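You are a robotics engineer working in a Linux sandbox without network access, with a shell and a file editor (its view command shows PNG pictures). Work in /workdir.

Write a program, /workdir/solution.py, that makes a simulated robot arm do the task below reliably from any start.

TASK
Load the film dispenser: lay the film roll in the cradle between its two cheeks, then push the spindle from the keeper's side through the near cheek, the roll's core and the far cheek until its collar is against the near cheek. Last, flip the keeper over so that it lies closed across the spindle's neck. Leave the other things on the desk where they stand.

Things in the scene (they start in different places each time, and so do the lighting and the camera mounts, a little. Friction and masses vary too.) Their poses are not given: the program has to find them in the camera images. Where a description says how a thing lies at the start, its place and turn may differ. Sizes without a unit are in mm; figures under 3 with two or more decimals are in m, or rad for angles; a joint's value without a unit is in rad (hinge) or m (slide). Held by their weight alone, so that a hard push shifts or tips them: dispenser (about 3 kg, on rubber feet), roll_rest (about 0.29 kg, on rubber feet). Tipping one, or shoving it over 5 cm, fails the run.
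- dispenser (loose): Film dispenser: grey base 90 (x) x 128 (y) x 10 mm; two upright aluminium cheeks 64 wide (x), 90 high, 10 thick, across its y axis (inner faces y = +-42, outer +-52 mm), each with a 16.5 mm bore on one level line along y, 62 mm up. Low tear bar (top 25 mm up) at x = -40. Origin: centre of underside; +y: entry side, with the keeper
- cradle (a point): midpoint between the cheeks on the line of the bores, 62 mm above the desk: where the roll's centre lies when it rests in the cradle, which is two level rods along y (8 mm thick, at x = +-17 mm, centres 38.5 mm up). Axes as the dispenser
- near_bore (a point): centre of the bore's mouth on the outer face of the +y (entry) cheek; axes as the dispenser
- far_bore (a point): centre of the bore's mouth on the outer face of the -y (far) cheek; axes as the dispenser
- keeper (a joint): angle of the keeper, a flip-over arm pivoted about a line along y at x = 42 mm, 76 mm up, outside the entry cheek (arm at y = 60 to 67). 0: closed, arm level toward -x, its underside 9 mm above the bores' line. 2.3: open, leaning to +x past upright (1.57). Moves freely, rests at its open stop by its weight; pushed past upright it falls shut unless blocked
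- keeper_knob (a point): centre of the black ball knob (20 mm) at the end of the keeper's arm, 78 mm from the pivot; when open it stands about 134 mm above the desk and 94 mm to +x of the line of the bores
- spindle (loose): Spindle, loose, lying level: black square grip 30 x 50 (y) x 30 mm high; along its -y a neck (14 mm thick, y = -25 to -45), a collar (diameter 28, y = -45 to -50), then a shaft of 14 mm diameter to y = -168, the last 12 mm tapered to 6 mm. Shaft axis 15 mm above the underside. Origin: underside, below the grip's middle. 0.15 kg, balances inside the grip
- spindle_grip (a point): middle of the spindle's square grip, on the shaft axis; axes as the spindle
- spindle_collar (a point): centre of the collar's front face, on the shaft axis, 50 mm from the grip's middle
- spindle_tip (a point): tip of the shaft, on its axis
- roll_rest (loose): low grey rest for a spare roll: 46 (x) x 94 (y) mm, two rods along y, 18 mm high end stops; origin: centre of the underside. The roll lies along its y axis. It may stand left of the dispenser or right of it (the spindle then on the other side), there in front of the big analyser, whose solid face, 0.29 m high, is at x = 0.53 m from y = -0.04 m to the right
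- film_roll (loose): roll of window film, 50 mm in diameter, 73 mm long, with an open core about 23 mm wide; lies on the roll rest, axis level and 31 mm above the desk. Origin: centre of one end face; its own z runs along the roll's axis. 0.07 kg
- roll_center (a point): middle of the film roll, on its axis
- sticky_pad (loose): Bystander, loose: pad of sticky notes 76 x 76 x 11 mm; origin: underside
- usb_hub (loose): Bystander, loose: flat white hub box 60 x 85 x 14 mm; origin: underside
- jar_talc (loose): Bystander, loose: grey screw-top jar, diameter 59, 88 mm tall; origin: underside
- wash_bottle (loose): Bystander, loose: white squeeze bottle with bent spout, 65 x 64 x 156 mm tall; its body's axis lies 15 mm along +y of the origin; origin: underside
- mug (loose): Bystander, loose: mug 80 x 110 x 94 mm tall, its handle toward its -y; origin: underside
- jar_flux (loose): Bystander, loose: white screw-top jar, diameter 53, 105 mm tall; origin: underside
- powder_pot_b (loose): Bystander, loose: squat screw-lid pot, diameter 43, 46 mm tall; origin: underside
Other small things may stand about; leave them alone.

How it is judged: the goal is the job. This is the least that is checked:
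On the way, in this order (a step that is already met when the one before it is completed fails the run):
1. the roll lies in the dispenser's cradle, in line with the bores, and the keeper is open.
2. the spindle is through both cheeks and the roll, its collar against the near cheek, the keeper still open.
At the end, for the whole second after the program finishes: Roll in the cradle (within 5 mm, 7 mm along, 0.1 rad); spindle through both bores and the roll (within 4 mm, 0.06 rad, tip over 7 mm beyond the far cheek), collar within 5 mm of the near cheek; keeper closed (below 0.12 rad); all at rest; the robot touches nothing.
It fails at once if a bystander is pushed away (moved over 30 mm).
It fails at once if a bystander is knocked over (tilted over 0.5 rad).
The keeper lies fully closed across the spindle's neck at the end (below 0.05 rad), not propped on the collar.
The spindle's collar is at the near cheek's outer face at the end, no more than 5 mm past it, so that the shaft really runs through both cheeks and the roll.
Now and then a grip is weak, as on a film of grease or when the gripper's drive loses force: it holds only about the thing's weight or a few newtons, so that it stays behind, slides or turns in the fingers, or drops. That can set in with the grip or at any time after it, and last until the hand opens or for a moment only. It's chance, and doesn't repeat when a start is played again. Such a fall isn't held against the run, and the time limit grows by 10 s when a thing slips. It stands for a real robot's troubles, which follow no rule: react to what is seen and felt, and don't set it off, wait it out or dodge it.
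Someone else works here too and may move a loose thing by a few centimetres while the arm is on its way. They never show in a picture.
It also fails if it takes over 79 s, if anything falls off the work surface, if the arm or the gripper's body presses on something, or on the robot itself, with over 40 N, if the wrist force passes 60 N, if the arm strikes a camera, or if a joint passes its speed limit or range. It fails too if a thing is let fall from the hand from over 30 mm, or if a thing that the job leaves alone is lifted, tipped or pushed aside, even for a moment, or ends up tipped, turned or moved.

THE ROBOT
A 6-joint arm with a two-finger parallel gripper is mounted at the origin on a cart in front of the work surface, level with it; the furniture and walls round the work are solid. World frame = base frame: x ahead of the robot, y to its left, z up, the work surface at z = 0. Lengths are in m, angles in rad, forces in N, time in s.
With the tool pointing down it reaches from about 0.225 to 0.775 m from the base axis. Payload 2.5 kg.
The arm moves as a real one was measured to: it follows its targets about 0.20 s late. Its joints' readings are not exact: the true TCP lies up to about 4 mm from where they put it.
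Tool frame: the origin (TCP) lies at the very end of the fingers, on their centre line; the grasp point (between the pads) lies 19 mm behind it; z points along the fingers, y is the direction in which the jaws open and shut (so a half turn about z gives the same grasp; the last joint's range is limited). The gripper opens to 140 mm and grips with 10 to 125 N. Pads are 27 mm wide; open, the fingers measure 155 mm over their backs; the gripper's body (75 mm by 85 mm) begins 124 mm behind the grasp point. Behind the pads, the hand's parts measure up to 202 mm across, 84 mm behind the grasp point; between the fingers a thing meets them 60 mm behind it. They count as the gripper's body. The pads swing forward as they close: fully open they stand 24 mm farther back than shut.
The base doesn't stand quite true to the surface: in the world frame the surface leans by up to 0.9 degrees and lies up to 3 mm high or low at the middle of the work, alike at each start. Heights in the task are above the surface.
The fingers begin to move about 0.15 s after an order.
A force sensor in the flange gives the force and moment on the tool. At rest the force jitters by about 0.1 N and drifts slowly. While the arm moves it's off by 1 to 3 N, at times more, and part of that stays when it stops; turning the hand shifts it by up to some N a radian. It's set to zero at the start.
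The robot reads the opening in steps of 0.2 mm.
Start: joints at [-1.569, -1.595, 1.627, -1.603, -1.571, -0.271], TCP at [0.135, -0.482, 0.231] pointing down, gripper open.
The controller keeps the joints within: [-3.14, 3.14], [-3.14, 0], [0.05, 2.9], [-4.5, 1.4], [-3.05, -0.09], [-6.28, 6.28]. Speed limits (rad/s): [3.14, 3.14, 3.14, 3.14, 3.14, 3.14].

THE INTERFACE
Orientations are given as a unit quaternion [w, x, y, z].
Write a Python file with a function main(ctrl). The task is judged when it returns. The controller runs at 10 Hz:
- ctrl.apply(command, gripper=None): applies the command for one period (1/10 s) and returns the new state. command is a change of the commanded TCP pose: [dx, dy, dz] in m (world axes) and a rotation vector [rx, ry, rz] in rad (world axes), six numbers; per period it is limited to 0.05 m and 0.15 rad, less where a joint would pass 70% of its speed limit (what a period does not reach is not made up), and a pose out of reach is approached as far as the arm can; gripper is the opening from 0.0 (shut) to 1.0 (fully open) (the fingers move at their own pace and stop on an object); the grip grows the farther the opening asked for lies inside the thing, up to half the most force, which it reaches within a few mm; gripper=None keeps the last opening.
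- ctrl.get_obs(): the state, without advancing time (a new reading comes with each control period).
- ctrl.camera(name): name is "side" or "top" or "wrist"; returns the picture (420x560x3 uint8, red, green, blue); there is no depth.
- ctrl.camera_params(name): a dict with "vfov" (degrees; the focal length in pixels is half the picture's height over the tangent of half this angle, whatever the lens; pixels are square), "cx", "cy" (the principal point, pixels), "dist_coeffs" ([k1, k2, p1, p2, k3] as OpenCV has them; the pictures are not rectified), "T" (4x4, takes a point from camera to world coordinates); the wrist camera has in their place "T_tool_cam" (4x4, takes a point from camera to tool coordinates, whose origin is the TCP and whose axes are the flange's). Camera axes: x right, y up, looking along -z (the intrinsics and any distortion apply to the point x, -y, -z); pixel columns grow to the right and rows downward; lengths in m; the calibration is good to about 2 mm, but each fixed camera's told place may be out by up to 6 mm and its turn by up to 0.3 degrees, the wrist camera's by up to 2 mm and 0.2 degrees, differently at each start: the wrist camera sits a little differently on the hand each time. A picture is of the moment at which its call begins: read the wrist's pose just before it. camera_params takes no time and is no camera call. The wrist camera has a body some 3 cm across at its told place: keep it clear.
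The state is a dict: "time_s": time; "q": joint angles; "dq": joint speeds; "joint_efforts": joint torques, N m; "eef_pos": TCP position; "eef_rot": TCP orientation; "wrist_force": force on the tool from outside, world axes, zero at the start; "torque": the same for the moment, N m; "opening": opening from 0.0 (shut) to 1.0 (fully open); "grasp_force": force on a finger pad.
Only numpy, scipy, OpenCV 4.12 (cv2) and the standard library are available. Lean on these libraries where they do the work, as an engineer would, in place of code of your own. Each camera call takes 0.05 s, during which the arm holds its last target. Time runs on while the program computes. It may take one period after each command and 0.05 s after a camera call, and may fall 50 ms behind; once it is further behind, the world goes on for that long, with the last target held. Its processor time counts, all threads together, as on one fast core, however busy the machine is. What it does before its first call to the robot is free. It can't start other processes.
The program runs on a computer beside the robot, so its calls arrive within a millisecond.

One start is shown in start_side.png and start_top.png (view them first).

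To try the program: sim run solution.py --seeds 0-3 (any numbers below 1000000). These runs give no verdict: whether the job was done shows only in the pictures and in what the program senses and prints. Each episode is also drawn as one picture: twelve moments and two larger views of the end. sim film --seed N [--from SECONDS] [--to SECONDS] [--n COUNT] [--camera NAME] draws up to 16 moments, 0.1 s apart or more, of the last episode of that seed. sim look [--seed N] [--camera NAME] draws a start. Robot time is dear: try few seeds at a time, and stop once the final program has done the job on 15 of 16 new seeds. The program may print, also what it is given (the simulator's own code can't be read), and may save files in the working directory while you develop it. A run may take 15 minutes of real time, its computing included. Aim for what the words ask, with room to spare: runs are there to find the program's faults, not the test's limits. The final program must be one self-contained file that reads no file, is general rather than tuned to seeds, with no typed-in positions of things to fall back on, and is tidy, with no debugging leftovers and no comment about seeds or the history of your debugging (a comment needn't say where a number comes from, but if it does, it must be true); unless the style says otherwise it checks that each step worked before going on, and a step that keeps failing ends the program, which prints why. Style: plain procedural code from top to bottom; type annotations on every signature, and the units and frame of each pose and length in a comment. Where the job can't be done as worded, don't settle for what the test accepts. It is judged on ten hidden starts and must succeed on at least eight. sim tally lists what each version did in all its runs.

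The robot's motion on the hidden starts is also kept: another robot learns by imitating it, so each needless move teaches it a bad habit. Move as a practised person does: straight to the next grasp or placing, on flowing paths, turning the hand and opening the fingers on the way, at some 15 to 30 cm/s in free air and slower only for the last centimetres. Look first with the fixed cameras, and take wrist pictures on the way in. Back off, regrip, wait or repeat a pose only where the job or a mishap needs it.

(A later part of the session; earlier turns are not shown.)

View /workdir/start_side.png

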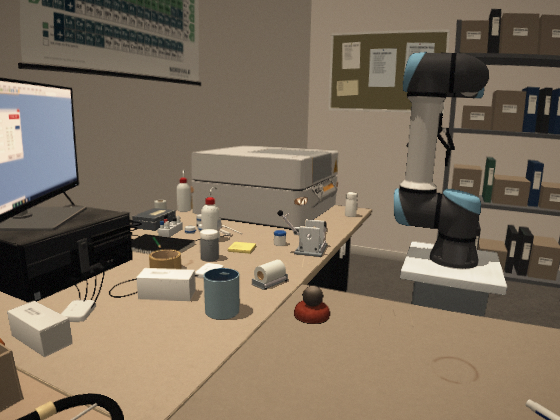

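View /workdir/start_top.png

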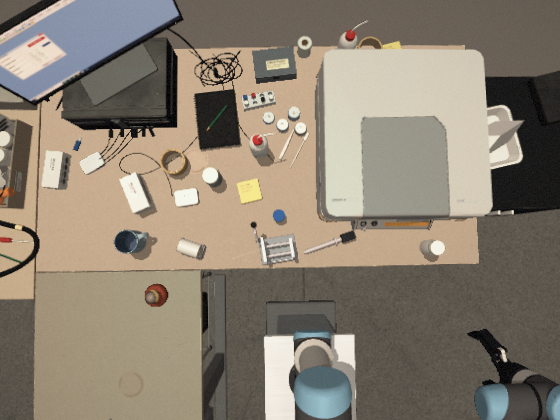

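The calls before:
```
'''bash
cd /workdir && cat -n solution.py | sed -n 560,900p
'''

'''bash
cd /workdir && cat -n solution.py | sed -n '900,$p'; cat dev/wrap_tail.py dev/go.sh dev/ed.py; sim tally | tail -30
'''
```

```text
   560	    view.usable = cv2.erode(view.usable, np.ones((7, 7), np.uint8), borderValue=1)
   561	
   562	
   563	def wrist_view(robot: Robot) -> View:
   564	    """A picture from the wrist camera, in the world frame."""
   565	    robot.obs, params = robot.ctrl.get_obs(), robot.ctrl.camera_params("wrist")
   566	    robot.last_picture, image, hand = robot.obs["time_s"], robot.ctrl.camera("wrist"), hand_pose(robot)
   567	    view = make_view(image, params, matrix(hand) @ TOOL_IN_HAND @ params["T_tool_cam"])
   568	    mask_gripper(view, hand, robot.obs["opening"] * 0.14)
   569	    return view
   570	
   571	
   572	def glance(robot: Robot, things: Sequence[Thing], interval: float = 0.2) -> None:
   573	    """At most once an interval (s), update the held thing and those of `things` that are near the hand."""
   574	    near = [thing for thing in things if np.linalg.norm(thing.pose[:2] - hand_pose(robot)[:2]) < 0.27]
   575	    if robot.obs["time_s"] - robot.last_picture < interval or not (near or robot.held):
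   576	        return
   577	    view = wrist_view(robot)
   578	    if robot.held:
   579	        track_held(robot, view)
   580	    for thing in near:
   581	        track(robot, view, thing)
   582	
   583	
   584	# ---------------------------------------------------------------- clearance
   585	
   586	
   587	def obstacles(robot: Robot) -> Array:
   588	    """Upright prisms to keep clear of, one a row: x, y, yaw, two half sizes, rounding, top (m, rad; world frame)."""
   589	    dispenser = robot.things["dispenser"].pose
   590	    # x, y, half sizes and top of the base, the cheeks and the open keeper (m, the dispenser's frame)
   591	    parts = [(0, 0, 0.045, 0.064, -0.037), (0, -0.047, 0.032, 0.005, 0.028), (0, 0.047, 0.032, 0.005, 0.028),
   592	             (0.045, 0.055, 0.015, 0.015, 0.036), (0.082, 0.0635, 0.022, 0.010, 0.082)]
   593	    prisms = [np.array([*compose(dispenser, shift(x, y))[:2], dispenser[3], a, b, 0, dispenser[2] + top])
   594	              for x, y, a, b, top in parts]
   595	    return np.array(prisms + robot.bystanders + [ANALYSER])
   596	
   597	
   598	def hand_points(opening: float, held: Thing | None = None, grip: Array | None = None) -> Array:
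   599	    """Points on the outside of the hand and of what it holds at the pose `grip` (m, rad; hand frame)."""
   600	    half = opening / 2 / MM
   601	    levels = [(half + 8, 14, 0), (half + 8, 14, 35), (half + 32, 14, 72), (half + 32, 19, 95),
   602	              (max(half + 14, 63), 19, 140), (68, 19, 170), (45, 42, 200), (45, 45, 260)]
   603	    points = [box((-x, x), (-y, 0, y), (z,)) * MM for x, y, z in levels]
   604	    points.append(box((0, 32), (-85, -52), (207, 240)) * MM)
   605	    if held:
   606	        t = matrix(held.pose if grip is None else grip)
   607	        if held.name == "roll":
   608	            body = lathe([(y, 25) for y in (-36.5, 0, 36.5)], sides=8, phase=0)
   609	        else:
   610	            body = np.vstack([box((-15, 15), (-50, 25), (-15,)), box((-7, 7), np.arange(-168, -50, 20), (-7,))])
   611	        points.append(body * MM @ t[:3, :3].T + t[:3, 3])
   612	    return np.vstack(points)
   613	
   614	
   615	def clearance(poses: Array, points: Array, prisms: Array) -> Array:
   616	    """Least distance (m) from the hand's points to the prisms, for each hand pose (m, rad; world frame)."""
   617	    world = np.einsum("nij,pj->npi", Rotation.from_euler("ZXY", poses[:, 3:]).as_matrix(), points) + poses[:, None, :3]
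   618	    x, y, yaw, half_x, half_y, rounding, top = prisms.T
   619	    dx, dy = world[..., :1] - x, world[..., 1:2] - y
   620	    a = np.abs(dx * np.cos(yaw) + dy * np.sin(yaw)) - half_x
   621	    b = np.abs(dy * np.cos(yaw) - dx * np.sin(yaw)) - half_y
   622	    side = np.hypot(np.maximum(a, 0), np.maximum(b, 0)) + np.minimum(np.maximum(a, b), 0) - rounding
   623	    return np.maximum(side, world[..., 2:] - top).min(axis=(1, 2))
   624	
   625	
   626	# ---------------------------------------------------------------- motion
   627	
   628	POSE_SCALE = np.array([1, 1, 1, 0.22, 0.22, 0.22])  # m of path that one m, or one rad, counts as
   629	CRUISE = 0.28       # m/s
   630	ACCELERATION = 0.6  # m/s^2
   631	BUMP = 12.0         # N of unexpected force that stops a move
   632	
   633	
   634	class Failure(Exception):
   635	    """A step has kept failing; the message says why."""
   636	
   637	
   638	def hand_pose(robot: Robot) -> Array:
   639	    """The measured hand pose (m, rad; world frame), its yaw on the same turn as the commanded one."""
   640	    tool = np.eye(4)
   641	    tool[:3, :3] = Rotation.from_quat(robot.obs["eef_rot"], scalar_first=True).as_matrix()
   642	    tool[:3, 3] = robot.obs["eef_pos"]
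   643	    return same_turn(vector(tool @ TOOL_IN_HAND.T), robot.target[3])
   644	
   645	
   646	def same_turn(pose: Array, yaw: float) -> Array:
   647	    """The same pose (m, rad; any frame) with its yaw within half a turn of `yaw`."""
   648	    return np.r_[pose[:3], yaw + wrap(pose[3] - yaw), pose[4:]]
   649	
   650	
   651	def step(robot: Robot, pose: Array | None = None) -> float:
   652	    """Spend one period going toward a hand pose (m, rad; world frame); returns the share of the way made.
   653	
   654	    The step is kept within the controller's limits, which would otherwise drop part of it.
   655	    """
   656	    change = np.zeros(6) if pose is None else pose - robot.target
   657	    travel, turn = np.linalg.norm(change[:3]), np.linalg.norm(change[3:])
   658	    share = 1 / max(1.0, travel / 0.048, turn / 0.145, (turn + travel / np.hypot(*robot.target[:2])) / 0.21)
   659	    change *= share
   660	    old, new = (Rotation.from_euler("ZXY", p[3:]) for p in (robot.target, robot.target + change))
   661	    robot.obs = robot.ctrl.apply(np.r_[change[:3], (new * old.inv()).as_rotvec()], robot.opening / 0.14)
   662	    robot.target = robot.target + change
   663	    return share
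   664	
   665	
   666	def settle(robot: Robot, tolerance: float) -> None:
   667	    """Wait until the arm has caught up with its target to within `tolerance` (m)."""
   668	    for _ in range(6):
   669	        if np.linalg.norm((hand_pose(robot) - robot.target) * POSE_SCALE) < tolerance:
   670	            return
   671	        step(robot)
   672	
   673	
   674	def halt(robot: Robot) -> None:
   675	    """Stop where the arm is, instead of where it was heading."""
   676	    step(robot, hand_pose(robot))
   677	    step(robot)
   678	
   679	
   680	def holding(robot: Robot) -> bool:
   681	    """Whether the held thing is still between the pads."""
   682	    return robot.obs["opening"] * 0.14 > robot.held.width - 0.007
   683	
   684	
   685	def askew(thing: Thing) -> bool:
   686	    """Whether a held thing has slid or turned too far in the fingers to be fitted."""
   687	    return not (-0.2 < thing.pose[4] < 0.3 and -0.015 < thing.pose[1] < 0.012)
   688	
   689	
   690	def blend(count: int, samples: int) -> Array:
   691	    """Weights (samples, count) that make a quadratic spline of `count` control poses."""
   692	    knots = np.r_[0, 0, np.linspace(0, 1, count - 1), 1, 1]
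   693	    return BSpline.design_matrix(np.linspace(0, 1, samples), knots, 2).toarray()
   694	
   695	
   696	def follow(robot: Robot, route: Callable[[], Array], speeds: Sequence[float], watch: Sequence[Thing] = (),
   697	           opening: Callable[[float, float], float] | None = None, end_speed: float = 0.0, gate: float = 0.0) -> str:
   698	    """Move along the spline of route(), whose hand poses (m, rad; world frame) follow the watched things.
   699	
   700	    speeds: limit at each control pose (m/s); opening: the opening (m) for the way gone and left (m). With a
   701	    gate (m), the last of the watched things must be in sight by that distance from the end.
   702	    Returns "done", or why it stopped: "bumped", "dropped", "slipped" or "unseen".
   703	    """
   704	    controls = route()
   705	    weights = blend(len(controls), 200)
   706	    lengths = np.linalg.norm(np.diff(weights @ controls, axis=0) * POSE_SCALE, axis=1) + 1e-9
   707	    way = np.r_[0, np.cumsum(lengths)]
   708	    limit = np.r_[0.03, (weights @ speeds)[1:-1], max(end_speed, 0.01)] ** 2
   709	    speed = np.sqrt((limit + 2 * ACCELERATION * np.abs(way[:, None] - way)).min(axis=1))
   710	    times = np.r_[0, np.cumsum(2 * lengths / (speed[1:] + speed[:-1]))]
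   711	    clock, before, period, force = 0.0, robot.obs["time_s"], 0.1, robot.obs["wrist_force"]
   712	    while clock < times[-1] or np.abs(robot.target - controls[-1]).max() > 1e-6:
   713	        # A changed estimate is taken up gradually, and the hand goes on only once most of it is.
   714	        change = route() - controls
   715	        behind = np.linalg.norm(change * POSE_SCALE, axis=1).max()
   716	        controls = controls + change / max(1.0, behind / 0.012)
   717	        left = way[-1] - np.interp(clock, times, way)
   718	        advance = period * (np.clip(2 - behind / 0.008, 0, 1) if left < gate + 0.05 else 1)
   719	        if opening:
   720	            robot.opening = opening(way[-1] - left, left)
   721	        goal = np.array([np.interp(clock + advance, times, column) for column in (weights @ controls).T])
   722	        clock += advance * step(robot, goal)
   723	        left = way[-1] - np.interp(clock, times, way)
   724	        period, before = np.clip(robot.obs["time_s"] - before, 0.1, 0.125), robot.obs["time_s"]
   725	        felt = robot.obs["wrist_force"]
   726	        if np.linalg.norm(felt - force) > BUMP and np.linalg.norm(felt) > np.linalg.norm(force):
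   727	            halt(robot)
   728	            return "bumped"
   729	        force = 0.9 * force + 0.1 * felt
   730	        if robot.held and not holding(robot):
   731	            return "dropped"
   732	        if clock < times[-1]:
   733	            glance(robot, watch, 0.2 if left < 0.35 else 0.4)
   734	        if robot.held and watch and askew(robot.held):
   735	            return "slipped"
   736	        if left < gate:
   737	            # The spindle's tip comes to the dispenser before the camera does: an earlier sighting has to do.
   738	            if robot.obs["time_s"] - watch[-1].seen > (60 if end_speed else 0.8):
   739	                return "unseen"
   740	            gate = 0.0
   741	    return "done"
   742	
   743	
   744	def along(pose: Array, **offset: float) -> Array:
   745	    """A pose (m, rad; world frame) moved along its own axes by the offsets (m)."""
   746	    return same_turn(compose(pose, shift(**offset)), pose[3])
   747	
   748	
   749	def line(robot: Robot, goal: Array, speed: float) -> str:
   750	    """Move straight to a hand pose (m, rad; world frame) at up to `speed` (m/s)."""
   751	    controls = np.linspace(robot.target, goal, 3)
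   752	    return follow(robot, lambda: controls, [speed] * 3)
   753	
   754	
   755	def plan_arc(robot: Robot, arrival: Callable[[], Array], rise: float, height: float,
   756	             opening: float) -> Callable[[], Array]:
   757	    """The shortest clear arc that leaves `rise` (m) along the fingers and ends with the poses of arrival().
   758	
   759	    height: the least height to travel at (m, world frame); opening: of the fingers on the way (m).
   760	    Returns the route: four control poses and then those of arrival() (m, rad; world frame).
   761	    """
   762	    start, planned = robot.target, arrival()
   763	
   764	    def route(yaw: float, lift: float, bulge: float, phases: tuple[float, float]) -> Array:
   765	        end = np.array([same_turn(pose, yaw) for pose in arrival()])
   766	        top = height + lift
   767	        off = along(start, z=rise)
   768	        up = along(start, z=max(rise + 0.03 * (rise > 0), top - start[2]))
   769	        end[0] = along(end[0], z=max(0.0, top - end[0, 2]))
   770	        middle = (up + end[0]) / 2 - shift(x=bulge)
   771	        up[3:], middle[3:] = (start[3:] + phase * (end[0, 3:] - start[3:]) for phase in phases)
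   772	        return np.vstack([start, off, up, middle, end])
   773	
   774	    # The last joint stays in its range while the yaw is within these bounds.
   775	    azimuth = np.arctan2(planned[-1, 1], planned[-1, 0])
   776	    yaws = [yaw for yaw in planned[-1, 3] + 2 * np.pi * np.arange(-1, 2)
   777	            if azimuth - 4.6 < yaw < azimuth + 7.0 and abs(yaw - start[3]) < 4.3]
   778	    phasings = [(0.15, 0.58), (0.0, 0.5), (0.0, 0.2), (0.15, 0.85)]  # share of the turn made when up, and halfway
   779	    options = sorted(product(yaws, (0.0, 0.03, 0.07, 0.12), (0.0, 0.04, 0.1), phasings),
   780	                     key=lambda o: 0.15 * abs(o[0] - start[3]) + 2 * o[1] + o[2] + 0.01 * phasings.index(o[3]))
   781	    points, prisms = hand_points(opening, robot.held), obstacles(robot)
   782	    weights = blend(4 + len(planned), 12 * (2 + len(planned)) + 1)[6:55]  # the ends run straight
   783	    best, best_margin = options[0], -np.inf
   784	    for option in options:
   785	        path = weights @ route(*option)
   786	        gaps = clearance(path, points, prisms)
   787	        way = np.r_[0, np.cumsum(np.linalg.norm(np.diff(path[:, :3], axis=0), axis=1))]
   788	        wanted = np.minimum(0.02, np.minimum(gaps[0] + 0.1 * way, gaps[-1] + 0.1 * (way[-1] - way)) - 0.003)
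   789	        margin = (gaps - wanted).min()
   790	        if margin > best_margin + 0.001:
   791	            best, best_margin = option, margin
   792	        if margin >= 0:
   793	            break
   794	    return lambda: route(*best)
   795	
   796	
   797	# ---------------------------------------------------------------- picking up
   798	
   799	ATTEMPTS = 4
   800	SQUEEZE = 0.012  # m that the fingers are sent inside a thing for a firm grip
   801	GRIP_AHEAD = 0.005  # m from the middle of the spindle's grip toward its tip, near where it balances
   802	
   803	
   804	def grasp_pose(thing: Thing, lean: float) -> Array:
   805	    """Hand pose (m, rad; world frame) that grips a thing, leaning by `lean` (rad) about its axis."""
   806	    if thing.name == "roll":
   807	        ahead, depth = 0.0, 0.016 - 0.016 * abs(lean)
   808	    else:
   809	        ahead, depth = GRIP_AHEAD, 0.0105 - 0.02 * abs(lean)
   810	    return compose(np.r_[thing.pose[:5], lean], shift(y=-ahead, z=-depth))
   811	
   812	
   813	def choose_lean(robot: Robot, thing: Thing, opening: float) -> float:
   814	    """The least lean (rad) with which the hand, at this opening (m), is clear of its neighbours."""
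   815	    leans = sorted(np.arange(-8, 9) * 0.05, key=abs)
   816	    poses = np.array([along(grasp_pose(thing, lean), z=z) for lean in leans for z in (0.0, 0.04)])
   817	    gaps = clearance(poses, hand_points(opening), obstacles(robot)).reshape(-1, 2).min(axis=1)
   818	    return leans[int(np.argmax(np.minimum(gaps, 0.008) - 0.002 * np.abs(leans)))]
   819	
   820	
   821	def squeeze(robot: Robot, thing: Thing) -> bool:
   822	    """Close the fingers on a thing; False if they do not get a firm hold of it."""
   823	    lying = on_desk(robot, thing, thing.pose)
   824	    if thing.name == "spindle" and abs(lying[2] - thing.pose[2]) < 0.005 and abs(lying[4] - thing.pose[4]) < 0.05:
   825	        thing.pose = lying  # the desk gives its height better than its own edges do
   826	    start = robot.target
   827	    grip = compose(inverse(start), thing.pose)
   828	    if thing.name == "spindle" and abs(start[5]) > 0.03:
   829	        # Leaning pads tip the square grip onto an edge: close softly and rise with it.
   830	        extra = thing.width * np.sin(abs(start[5]))
   831	        for share in (0.0, 0.4, 0.7, 1.0):
   832	            robot.opening = thing.width + (1 - share) * extra - share * 0.0005
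   833	            step(robot, start + shift(z=share * (extra / 2 + 0.001)))
   834	    robot.opening = thing.width - SQUEEZE
   835	    for _ in range(5):
   836	        step(robot)
   837	        if robot.obs["grasp_force"] > 45:
   838	            break
   839	    if robot.obs["grasp_force"] < 30 or abs(robot.obs["opening"] * 0.14 - thing.width) > 0.007:
   840	        return False
   841	    # The pads centre the thing and turn it square to them.
   842	    thing.picked, thing.pose = thing.pose, shift(y=grip[1], z=grip[2], pitch=grip[4])
   843	    thing.cov = np.diag(np.square([0.002, 0.001, 0.0002, 0.01, 0.001, 0.1]))
   844	    thing.shape = ROLL if thing.name == "roll" else thing.shape
   845	    thing.slipped, robot.held = False, thing
   846	    return True
   847	
   848	
   849	def release(robot: Robot, opening: float) -> None:
   850	    """Open the fingers to `opening` (m) and wait until they are off what they held."""
   851	    if robot.held:
   852	        thing = robot.held
   853	        thing.pose, thing.cov, robot.held = world_pose(robot, thing), spread(0.002, 0.002, 0.02, 0.02), None
   854	    robot.opening = opening
   855	    for _ in range(6):
   856	        step(robot)
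   857	        if robot.obs["opening"] * 0.14 > opening - 0.008:
   858	            break
   859	
   860	
   861	def look_for(robot: Robot, thing: Thing, guesses: Sequence[Array]) -> None:
   862	    """Find a thing again, starting from guessed poses (m, rad; world frame) and backing off only as needed."""
   863	    for attempt in range(ATTEMPTS + 1):
   864	        settle(robot, 0.0005)
   865	        if sight(robot, thing, guesses):
   866	            return
   867	        if attempt == 0:
   868	            line(robot, along(robot.target, z=max(0.03, 0.2 - robot.target[2])), 0.2)
   869	            continue
   870	        pose, support = find(top_view(robot), PLAIN_ROLL if thing.name == "roll" else thing.shape, DESK,
   871	                             thing.height, ALL_YAWS)
   872	        if support > 0.66:
   873	            guesses = [pose, *guesses]
   874	            lookout = along(shift(*pose[:2], 0.22, robot.target[3]), y=0.08)
   875	            lookout[0] = min(lookout[0], 0.43 if lookout[1] < 0.08 else 0.62)  # short of the analyser
   876	        else:
   877	            lookout = shift(0.29, robot.target[1] / 2, 0.24, robot.target[3])  # out of the top camera's way
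   878	        follow(robot, plan_arc(robot, lambda: np.array([lookout] * 2), 0.0, 0.2, robot.opening), [CRUISE] * 6)
   879	    raise Failure(f"the {thing.name} cannot be found")
   880	
   881	
   882	def pick(robot: Robot, thing: Thing, rise: float = 0.0, passing: Sequence[Thing] = ()) -> None:
   883	    """Go to a thing and grip it, first leaving `rise` (m) along the fingers and watching `passing` too."""
   884	    opening = thing.width + 0.016
   885	    for _ in range(ATTEMPTS):
   886	        if thing.name == "roll" and abs(wrap(thing.pose[3])) > np.pi / 2:
   887	            thing.pose = compose(thing.pose, shift(yaw=np.pi))
   888	        away = (same_turn(grasp_pose(thing, 0.0), robot.target[3]) - robot.target) * POSE_SCALE
   889	        above = min(0.13, 0.02 + 2 * np.linalg.norm(away[[0, 1, 3]]))  # m, where the last descent begins
   890	        lean = choose_lean(robot, thing, opening)
   891	        chosen_at = thing.pose
   892	
   893	        def arrival() -> Array:
   894	            nonlocal lean, chosen_at
   895	            if np.linalg.norm(thing.pose[:2] - chosen_at[:2]) > 0.002:
   896	                lean, chosen_at = choose_lean(robot, thing, opening), thing.pose
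   897	            return np.array([along(grasp_pose(thing, lean), z=share * above) for share in (1, 0.45, 0.15, 0)])
   898	
   899	        leaving = robot.opening
   900	        route = plan_arc(robot, arrival, rise, above + 0.01, max(opening, leaving) if rise else opening)
```

```text
   900	        route = plan_arc(robot, arrival, rise, above + 0.01, max(opening, leaving) if rise else opening)
   901	        outcome = follow(robot, route, [CRUISE] * 5 + [0.16, 0.08, 0.05], [*passing, thing],
   902	                         lambda gone, left: leaving if gone < rise else opening, gate=0.05)
   903	        if outcome == "done":
   904	            settle(robot, 0.003)
   905	            if squeeze(robot, thing):
   906	                return
   907	            outcome = "no firm hold"
   908	            release(robot, opening)
   909	        elif outcome == "bumped":
   910	            line(robot, along(robot.target, z=0.04), 0.15)
   911	        print(f"picking the {thing.name}: {outcome}")
   912	        look_for(robot, thing, [thing.pose])
   913	        rise, passing = 0.0, ()
   914	    raise Failure(f"the {thing.name} cannot be gripped")
   915	
   916	
   917	def hand_for(robot: Robot, place: Array) -> Array:
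   918	    """Hand pose that holds the held thing's axis at `place` and leans about it as `place` does (m, rad; world frame)."""
   919	    return same_turn(compose(place, inverse(np.r_[robot.held.pose[:5], 0.0])), robot.target[3])
   920	
   921	
   922	def carry(robot: Robot, arrival: Callable[[], Array], speeds: Sequence[float], watch: Sequence[Thing] = (),
   923	          end_speed: float = 0.0, gate: float = 0.0) -> str:
   924	    """Take the held thing on an arc that ends with the hand poses of arrival(); the rest is as for follow().
   925	
   926	    If the arc ends at rest, the grip eases for the last centimetres, so that the thing slides
   927	    in the fingers rather than being pressed down should it land early.
   928	    """
   929	    width = robot.held.width
   930	    route = plan_arc(robot, arrival, 0.02 if robot.target[2] < 0.1 else 0.0, 0.13, width)
   931	    return follow(robot, route, [CRUISE] * 4 + list(speeds), watch,
   932	                  lambda gone, left: width - (0.0008 if left < 0.02 and not end_speed else SQUEEZE), end_speed, gate)
   933	
   934	
   935	def recover(robot: Robot, thing: Thing, outcome: str) -> None:
   936	    """After a mishap with a held thing, get back to knowing where it and the dispenser are."""
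   937	    print(f"carrying the {thing.name}: {outcome}")
   938	    dispenser = robot.things["dispenser"]
   939	    if outcome == "bumped":
   940	        line(robot, along(robot.target, z=max(0.03, 0.11 - robot.target[2])), 0.15)
   941	    if outcome in ("bumped", "unseen") and holding(robot):
   942	        look_for(robot, dispenser, [dispenser.pose])
   943	        if outcome == "unseen" or thing.name == "spindle":
   944	            return
   945	    if outcome in ("bumped", "slipped") and holding(robot):  # put it back, to grip it afresh
   946	        place = np.r_[thing.picked[:5], choose_lean(robot, replace(thing, pose=thing.picked), thing.width + 0.016)]
   947	        carry(robot, lambda: np.array([hand_for(robot, place + shift(z=z)) for z in (0.08, 0.03, 0.001)]),
   948	              [0.2, 0.08, 0.03])
   949	        settle(robot, 0.002)
   950	    release(robot, thing.width + 0.016)
   951	    tipped = [compose(thing.pose, shift(z=0.12 * pitch, pitch=pitch)) for pitch in (-0.1, -0.22)]
   952	    look_for(robot, thing, [thing.pose, thing.picked, *(tipped if thing.name == "spindle" else [dispenser.pose])])
   953	
   954	
   955	def relative(robot: Robot, thing: Thing) -> Array:
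   956	    """A thing's pose in the dispenser's frame (m, rad)."""
   957	    return compose(inverse(robot.things["dispenser"].pose), world_pose(robot, thing))
   958	
   959	
   960	# ---------------------------------------------------------------- the three steps
   961	
   962	
   963	def in_cradle(robot: Robot) -> bool:
   964	    """Whether the roll, as last seen, lies in the cradle."""
   965	    x, y, z, yaw, pitch, _ = relative(robot, robot.things["roll"])
   966	    return abs(x) < 0.005 and abs(y) < 0.008 and abs(z) < 0.008 and abs(wrap(yaw, np.pi)) < 0.1 and abs(pitch) < 0.12
   967	
   968	
   969	def load_roll(robot: Robot) -> None:
   970	    """Lay the roll in the cradle."""
   971	    roll, dispenser = robot.things["roll"], robot.things["dispenser"]
   972	
   973	    def arrival() -> Array:
   974	        return np.array([hand_for(robot, along(dispenser.pose, z=z)) for z in (0.105, 0.05, 0.015, 0.0)])
   975	
   976	    surveyed = roll.pose
   977	    pick(robot, roll)
   978	    register(robot, roll.picked[:2] - surveyed[:2])
   979	    for _ in range(ATTEMPTS + 1):
   980	        if not robot.held:
   981	            pick(robot, roll)
   982	        outcome = carry(robot, arrival, [0.2, 0.12, 0.07, 0.03], [dispenser], gate=0.062)
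   983	        if outcome == "done":
   984	            settle(robot, 0.002)
   985	            release(robot, roll.width + 0.016)
   986	            rods = fit(wrist_view(robot), RODS, dispenser.pose, KNOWN, [(CHEEKS, dispenser.pose)], (3,))[2]
   987	            print("roll", relative(robot, roll), rods)
   988	            outcome = "done" if rods < 0.24 and in_cradle(robot) else "not seated"  # a seated roll hides the rods
   989	        if outcome != "done":
   990	            recover(robot, roll, outcome)
   991	        if not robot.held and in_cradle(robot):
   992	            roll.pose = along(dispenser.pose, y=relative(robot, roll)[1])
   993	            return
   994	    raise Failure("the roll does not get into the cradle")
   995	
   996	
   997	TIP = 0.168         # m from the spindle's origin to its tip
   998	CHEEK = 0.052       # m from the dispenser's origin to a cheek's outer face
   999	HOME_DEPTH = 0.118  # m that the tip is past the near cheek's outer face when the collar touches it
  1000	
  1001	
  1002	def tip_depth(robot: Robot) -> float:
  1003	    """How far (m) the spindle's tip is past the near cheek's outer face; -inf if it is not at the bores."""
  1004	    spindle = relative(robot, robot.things["spindle"])
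  1005	    depth = CHEEK - compose(spindle, shift(y=-TIP))[1]
  1006	    mouth = compose(spindle, shift(y=max(depth, 0.0) - TIP))
  1007	    lined_up = np.hypot(mouth[0], mouth[2]) < 0.012 and abs(spindle[3]) < 0.3 and -0.03 < depth < HOME_DEPTH + 0.01
  1008	    return depth if lined_up else -np.inf
  1009	
  1010	
  1011	def entry_pose(robot: Robot, depth: float, dip: float, trim: Array) -> Array:
  1012	    """Hand pose (m, rad; world frame) that has the spindle's tip `depth` (m) into the near bore.
  1013	
  1014	    The spindle enters pitched tip down by `dip` (rad) and levels out once its taper is in.
  1015	    trim: a correction of its line at the near bore (m, rad; the dispenser's frame).
  1016	    """
  1017	    bore = shift(y=CHEEK - 0.003, pitch=dip * np.clip((0.03 - depth) / 0.02, 0, 1)) + trim
  1018	    return hand_for(robot, compose(compose(robot.things["dispenser"].pose, bore), shift(y=TIP + 0.003 - depth)))
  1019	
  1020	
  1021	def choose_dip(robot: Robot) -> float:
  1022	    """The least dip (rad) with which the spindle's grip clears the bystanders on the way into the bore."""
  1023	    dips = np.array([0.0, 0.1, 0.2, 0.28])
  1024	    poses = np.array([entry_pose(robot, depth, dip, shift()) for dip in dips for depth in (-0.02, 0.0, 0.01)])
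  1025	    gaps = clearance(poses, hand_points(robot.held.width, robot.held), np.array(robot.bystanders + [ANALYSER]))
  1026	    return dips[int(np.argmax(np.minimum(gaps.reshape(-1, 3).min(axis=1), 0.01) - 0.002 * dips))]
  1027	
  1028	
  1029	def push_home(robot: Robot, depth: float, dip: float, trim: Array) -> str:
  1030	    """Push the held spindle in from `depth` (m), yielding sideways; dip and trim are as for entry_pose().
  1031	
  1032	    Returns "done", or why it stopped: "blocked", "dropped" or "slipped".
  1033	    """
  1034	    dispenser = robot.things["dispenser"]
  1035	    axes, trim = matrix(dispenser.pose)[:3, :3], trim.copy()
  1036	    zero = robot.obs["wrist_force"]
  1037	    while depth < HOME_DEPTH + 0.004:
  1038	        # Slowly where the tip enters each bore and where the collar lands.
  1039	        depth += 0.1 * np.interp(depth, [-0.004, 0.008, 0.022, 0.074, 0.090, 0.108, 0.116],
  1040	                                 [0.03, 0.025, 0.09, 0.09, 0.03, 0.035, 0.01])
  1041	        step(robot, entry_pose(robot, depth, dip, trim))
  1042	        reached = tip_depth(robot)
  1043	        if reached < -0.002:
  1044	            zero = (zero + robot.obs["wrist_force"]) / 2
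  1045	        force = (robot.obs["wrist_force"] - zero) @ axes  # N, the dispenser's frame
  1046	        REC.setdefault("push", []).append((depth, reached, force, trim.copy()))
  1047	        if not holding(robot):
  1048	            return "dropped"
  1049	        landed = reached > HOME_DEPTH - 0.003
  1050	        if force[1] > (4.0 if landed else 9.0) or np.linalg.norm(force) > 25:
  1051	            step(robot, hand_pose(robot))
  1052	            return "done" if landed else "blocked"
  1053	        sideways = (force - np.clip(force, -0.8, 0.8)) * [1, 0, 1]
  1054	        trim[:3] += np.clip(0.00012 * sideways, -0.0006, 0.0006)
  1055	        glance(robot, [dispenser])
  1056	        if askew(robot.held):
  1057	            return "slipped"
  1058	    return "done"
  1059	
  1060	
  1061	def load_spindle(robot: Robot) -> None:
  1062	    """Push the spindle through the cheeks and the roll until its collar is against the near cheek."""
  1063	    spindle, dispenser = robot.things["spindle"], robot.things["dispenser"]
  1064	    pick(robot, spindle, 0.045, [dispenser])
  1065	    trim, blocks = shift(), 0
  1066	    for _ in range(2 * ATTEMPTS):
  1067	        if not robot.held:
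  1068	            pick(robot, spindle)
  1069	            trim, blocks = shift(), 0
  1070	        dip, depth = choose_dip(robot), tip_depth(robot)
  1071	
  1072	        def arrival() -> Array:
  1073	            back, near, end = (entry_pose(robot, d, dip, trim) for d in (-0.024, -0.018, -0.007))
  1074	            return np.array([back + shift(z=0.07), back, near, end])
  1075	
  1076	        if np.isfinite(depth):
  1077	            outcome = line(robot, entry_pose(robot, depth, dip, trim), 0.05)
  1078	            settle(robot, 0.001)
  1079	        else:
  1080	            outcome, depth = carry(robot, arrival, [CRUISE, 0.1, 0.05, 0.03], [dispenser], 0.03, 0.012), -0.007
  1081	        if outcome == "done":
  1082	            outcome = push_home(robot, depth, dip, trim)
  1083	        depth = tip_depth(robot)
  1084	        if outcome in ("blocked", "bumped") and np.isfinite(depth):
  1085	            # Height is what the pictures tell least well: draw back, then aim lower or higher.
  1086	            print(f"the spindle is blocked {depth / MM:.0f} mm in")
  1087	            line(robot, along(robot.target, y=0.009), 0.05)
  1088	            blocks += 1
  1089	            aim = (0.0035, -0.0035, 0.007, -0.007)[(blocks - 1) % 4]
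  1090	            trim = shift(z=aim) if depth < 0.03 else shift(pitch=-aim / 0.11)
  1091	        elif outcome == "done" or (outcome == "slipped" and depth > 0.045):
  1092	            release(robot, spindle.width + 0.02)
  1093	            view = wrist_view(robot)
  1094	            track(robot, view, dispenser)
  1095	            track(robot, view, spindle)
  1096	            print("spindle", outcome, dip, relative(robot, spindle), tip_depth(robot))
  1097	            if spindle.seen < robot.obs["time_s"]:
  1098	                recover(robot, spindle, "not seated")
  1099	        else:
  1100	            if outcome == "slipped" and np.isfinite(depth):
  1101	                line(robot, compose(shift(*matrix(dispenser.pose)[:3, 1] * (depth + 0.015)), robot.target), 0.08)
  1102	            recover(robot, spindle, outcome)
  1103	        if not robot.held and tip_depth(robot) > HOME_DEPTH - 0.002:
  1104	            return
  1105	    raise Failure("the spindle does not go home")
  1106	
  1107	
  1108	def shut_keeper(robot: Robot) -> None:
  1109	    """Reach round the keeper's knob with the open hand and sweep it past upright with one finger."""
  1110	    dispenser = robot.things["dispenser"]
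  1111	    # Hand positions (m, the dispenser's frame): beside the knob, round it, along its arc (the pad
  1112	    # grips too well for the knob to slide on it), and away.
  1113	    sweep = [(0.004, 0.104, 0.03), (0.04, 0.106, 0.046), (0.078, 0.102, 0.044), (0.076, 0.0635, 0.04),
  1114	             (0.055, 0.0635, 0.057), (0.028, 0.0635, 0.075), (-0.008, 0.0635, 0.079), (-0.02, 0.09, 0.11)]
  1115	    for _ in range(ATTEMPTS):
  1116	        start, leaving = robot.target, robot.opening
  1117	        controls = np.array([start] + [same_turn(compose(dispenser.pose, shift(*p)), start[3]) for p in sweep])
  1118	        outcome = follow(robot, lambda: controls, [0.2, 0.2, 0.2, 0.15, 0.12, 0.1, 0.12, 0.15, 0.2],
  1119	                         opening=lambda gone, left: leaving if gone < 0.03 else 0.09)
  1120	        if outcome != "done":
  1121	            line(robot, controls[-1], 0.15)
  1122	        for _ in range(3):  # the keeper may still be falling
  1123	            settle(robot, 0.002)
  1124	            view = wrist_view(robot)
  1125	            track(robot, view, dispenser)
  1126	            shut, still_open = (fit(view, shape, dispenser.pose, KNOWN, reaches=(3,))[2]
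  1127	                                for shape in (KEEPER_SHUT, KEEPER_OPEN))
  1128	            print("keeper", outcome, shut, still_open)
  1129	            if shut > max(0.45, still_open):
  1130	                return
  1131	            step(robot)
  1132	            step(robot)
  1133	    raise Failure("the keeper does not shut")
  1134	
  1135	
  1136	def main(ctrl: Any) -> None:
  1137	    """Load the dispenser; if a step keeps failing, print why and stop."""
  1138	    robot = Robot(ctrl, ctrl.get_obs(), np.zeros(6), 0.14)
  1139	    robot.target = hand_pose(robot)
  1140	    try:
  1141	        survey(robot)
  1142	        load_roll(robot)
  1143	        load_spindle(robot)
  1144	        shut_keeper(robot)
  1145	        print("the dispenser is loaded")
  1146	    except Failure as failure:
  1147	        print(f"stopped: {failure}")


# ======== development recorder
import pickle, os, time
_main=main
_k=10
while True:
    try: os.mkdir('/workdir/data/r%d'%_k); break
    except FileExistsError: _k+=1
_f=open('/workdir/data/r%d/log.pkl'%_k,'wb',buffering=0)
class _L(list):
    def __init__(s,n): s.n=n
    def append(s,x):
        if s.n=='pics': np.save('/workdir/data/r%d/%d.npy'%(_k,len(s)),x[2]); x=x[:2]
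        list.append(s,0); _f.write(pickle.dumps((s.n,x)))
REC={n:_L(n) for n in('steps','pics','tracks','push','misc','prints')}
_print=print
def print(*a):
    REC['prints'].append((_now[0],' '.join(map(str,a)))); _print('%.1f'%_now[0],*a)
_now=[0]
class _C:
    def __init__(s,c): s.c=c
    def __getattr__(s,n): return getattr(s.c,n)
    def camera(s,n):
        o=s.c.get_obs(); im=s.c.camera(n); REC['pics'].append((n,o,im)); return im
_step=step
def step(robot,pose=None):
    global _robot; _robot=robot
    _r=_step(robot,pose); _now[0]=robot.obs['time_s']; REC['steps'].append((robot.target.copy(),robot.opening,robot.obs,robot.held.name if robot.held else None)); return _r
_fit=fit; _last=[]
def fit(*a,**k):
    r=_fit(*a,**k); _last.append(r); return r
_track=track
def track(robot,view,thing,*a,**k):
    _last.clear(); p=thing.pose.copy(); c=thing.cov.copy(); t0=time.process_time(); _track(robot,view,thing,*a,**k)
    REC['tracks'].append(dict(pic=len(REC['pics'])-1,t=robot.obs['time_s'],name=thing.name,rest=thing.shape is ROLL_ON_REST,held=False,prior=p,cov=c,pose=thing.pose.copy(),ok=thing.seen==robot.obs['time_s'],fits=[(r[0],r[2],r[3]) for r in _last],ms=time.process_time()-t0,covers=[(o.name,world_pose(robot,o)) for o in robot.things.values() if o is not thing]))
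_th=track_held
def track_held(robot,view,*a):
    thing=robot.held;_last.clear(); p=thing.pose.copy(); c=thing.cov.copy(); t0=time.process_time(); _th(robot,view,*a)
    REC['tracks'].append(dict(pic=len(REC['pics'])-1,t=robot.obs['time_s'],name=thing.name,rest=thing.shape is ROLL_ON_REST,held=True,prior=p,cov=c,pose=thing.pose.copy(),ok=thing.seen==robot.obs['time_s'],fits=[(r[0],r[2],r[3]) for r in _last],ms=time.process_time()-t0,hand=hand_pose(robot),covers=[(o.name,world_pose(robot,o)) for o in robot.things.values() if o is not thing]))
_survey=survey
def survey(robot):
    _survey(robot); REC['misc'].append(dict(survey={k:t.pose.copy() for k,t in robot.things.items()},by=robot.bystanders,par={n:robot.ctrl.camera_params(n) for n in('top','wrist','side')}))
def main(ctrl):
    np.set_printoptions(precision=4,suppress=True,linewidth=160)
    _print('record',_k); _main(_C(ctrl))
    if AUDIT: audit(_robot)
_sight=sight
def sight(robot,thing,guesses):
    _last.clear(); r=_sight(robot,thing,guesses)
    REC['tracks'].append(dict(pic=len(REC['pics'])-1,t=robot.obs['time_s'],name=thing.name,rest=thing.shape is ROLL_ON_REST,held=False,prior=guesses[0],cov=thing.cov,pose=thing.pose.copy(),ok=r,fits=[(x[0],x[2],x[3]) for x in _last],ms=0,covers=[(o.name,world_pose(robot,o)) for o in robot.things.values() if o is not thing])); return r
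AUDIT=os.path.exists('/workdir/dev/audit')
def audit(robot):
    D=robot.things['dispenser']; line(robot,same_turn(compose(D.pose,shift(-.01,.15,.07,pitch=-.6)),robot.target[3]),.25); settle(robot,.0003)
    v=wrist_view(robot); F=make_shape([rounded((45, 64, 4.5), 3) - [0, 0, 56.5], *CHEEK_PARTS]); sp=robot.things['spindle']
    p=_fit(v,F,D.pose,spread(.003,.003,.01,.01),[(SPINDLE,sp.pose),(KEEPER_SHUT,D.pose),(ROLL,D.pose)])[0]
    A=np.arange(-.06,.19,.02); q=[_fit(v,make_shape(keeper_parts(a),2),p,spread(.0001,.0001,.0005,.0005),reaches=(3,))[2] for a in A]
    s=_fit(v,SPINDLE,sp.pose,spread(.002,.002,.02,.02),[(F,p),(KEEPER_SHUT,p),(ROLL,p)])
    print('AUDIT keeper %.2f (%.2f)'%(A[np.argmax(q)],max(q)),'spindle',(compose(inverse(p),s[0])*1e3).round(1),round(s[2],2))
cd /workdir; cat solution.py dev/wrap_tail.py > dev/rec.py; sim run dev/rec.py --seeds $1
s=open('/workdir/solution.py').read()
def rep(a,b):
    global s
    assert s.count(a)>=1,a
    s=s.replace(a,b)
def between(a,b,new):
    global s
    i=s.index(a); j=s.index(b,i) if b else len(s); s=s[:i]+new+s[j:]
def save(): open('/workdir/solution.py','w').write(s)
version 1, dev/p0.py: 1 runs, on seeds 0; peak wrist force 0 N, highest fall 0 mm, largest shift of a thing to be left alone 0 mm
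version 2, dev/p1.py: 1 runs, on seeds 0; peak wrist force 7 N, highest fall 130 mm, largest shift of a thing to be left alone 74 mm
version 3, dev/rec.py: 1 runs, on seeds 2; peak wrist force 27 N, highest fall 0 mm, largest shift of a thing to be left alone 0 mm
version 4, dev/rec.py: 2 runs, on seeds 2-3; peak wrist force 32 N, highest fall 1 mm, largest shift of a thing to be left alone 0 mm
version 5, dev/rec.py: 4 runs, on seeds 2-5; peak wrist force 62 N, highest fall 0 mm, largest shift of a thing to be left alone 0 mm
version 6, dev/rec.py: 2 runs, on seeds 4-5; peak wrist force 15 N, highest fall 1 mm, largest shift of a thing to be left alone 0 mm
version 7, dev/rec.py: 4 runs, on seeds 0-1,7-8; peak wrist force 16 N, highest fall 1 mm, largest shift of a thing to be left alone 1 mm
version 8, dev/rec.py: 6 runs, on seeds 8,12,21,32-33,36; peak wrist force 13 N, highest fall 1 mm, largest shift of a thing to be left alone 1 mm
The program as it stands hasn't run.
```

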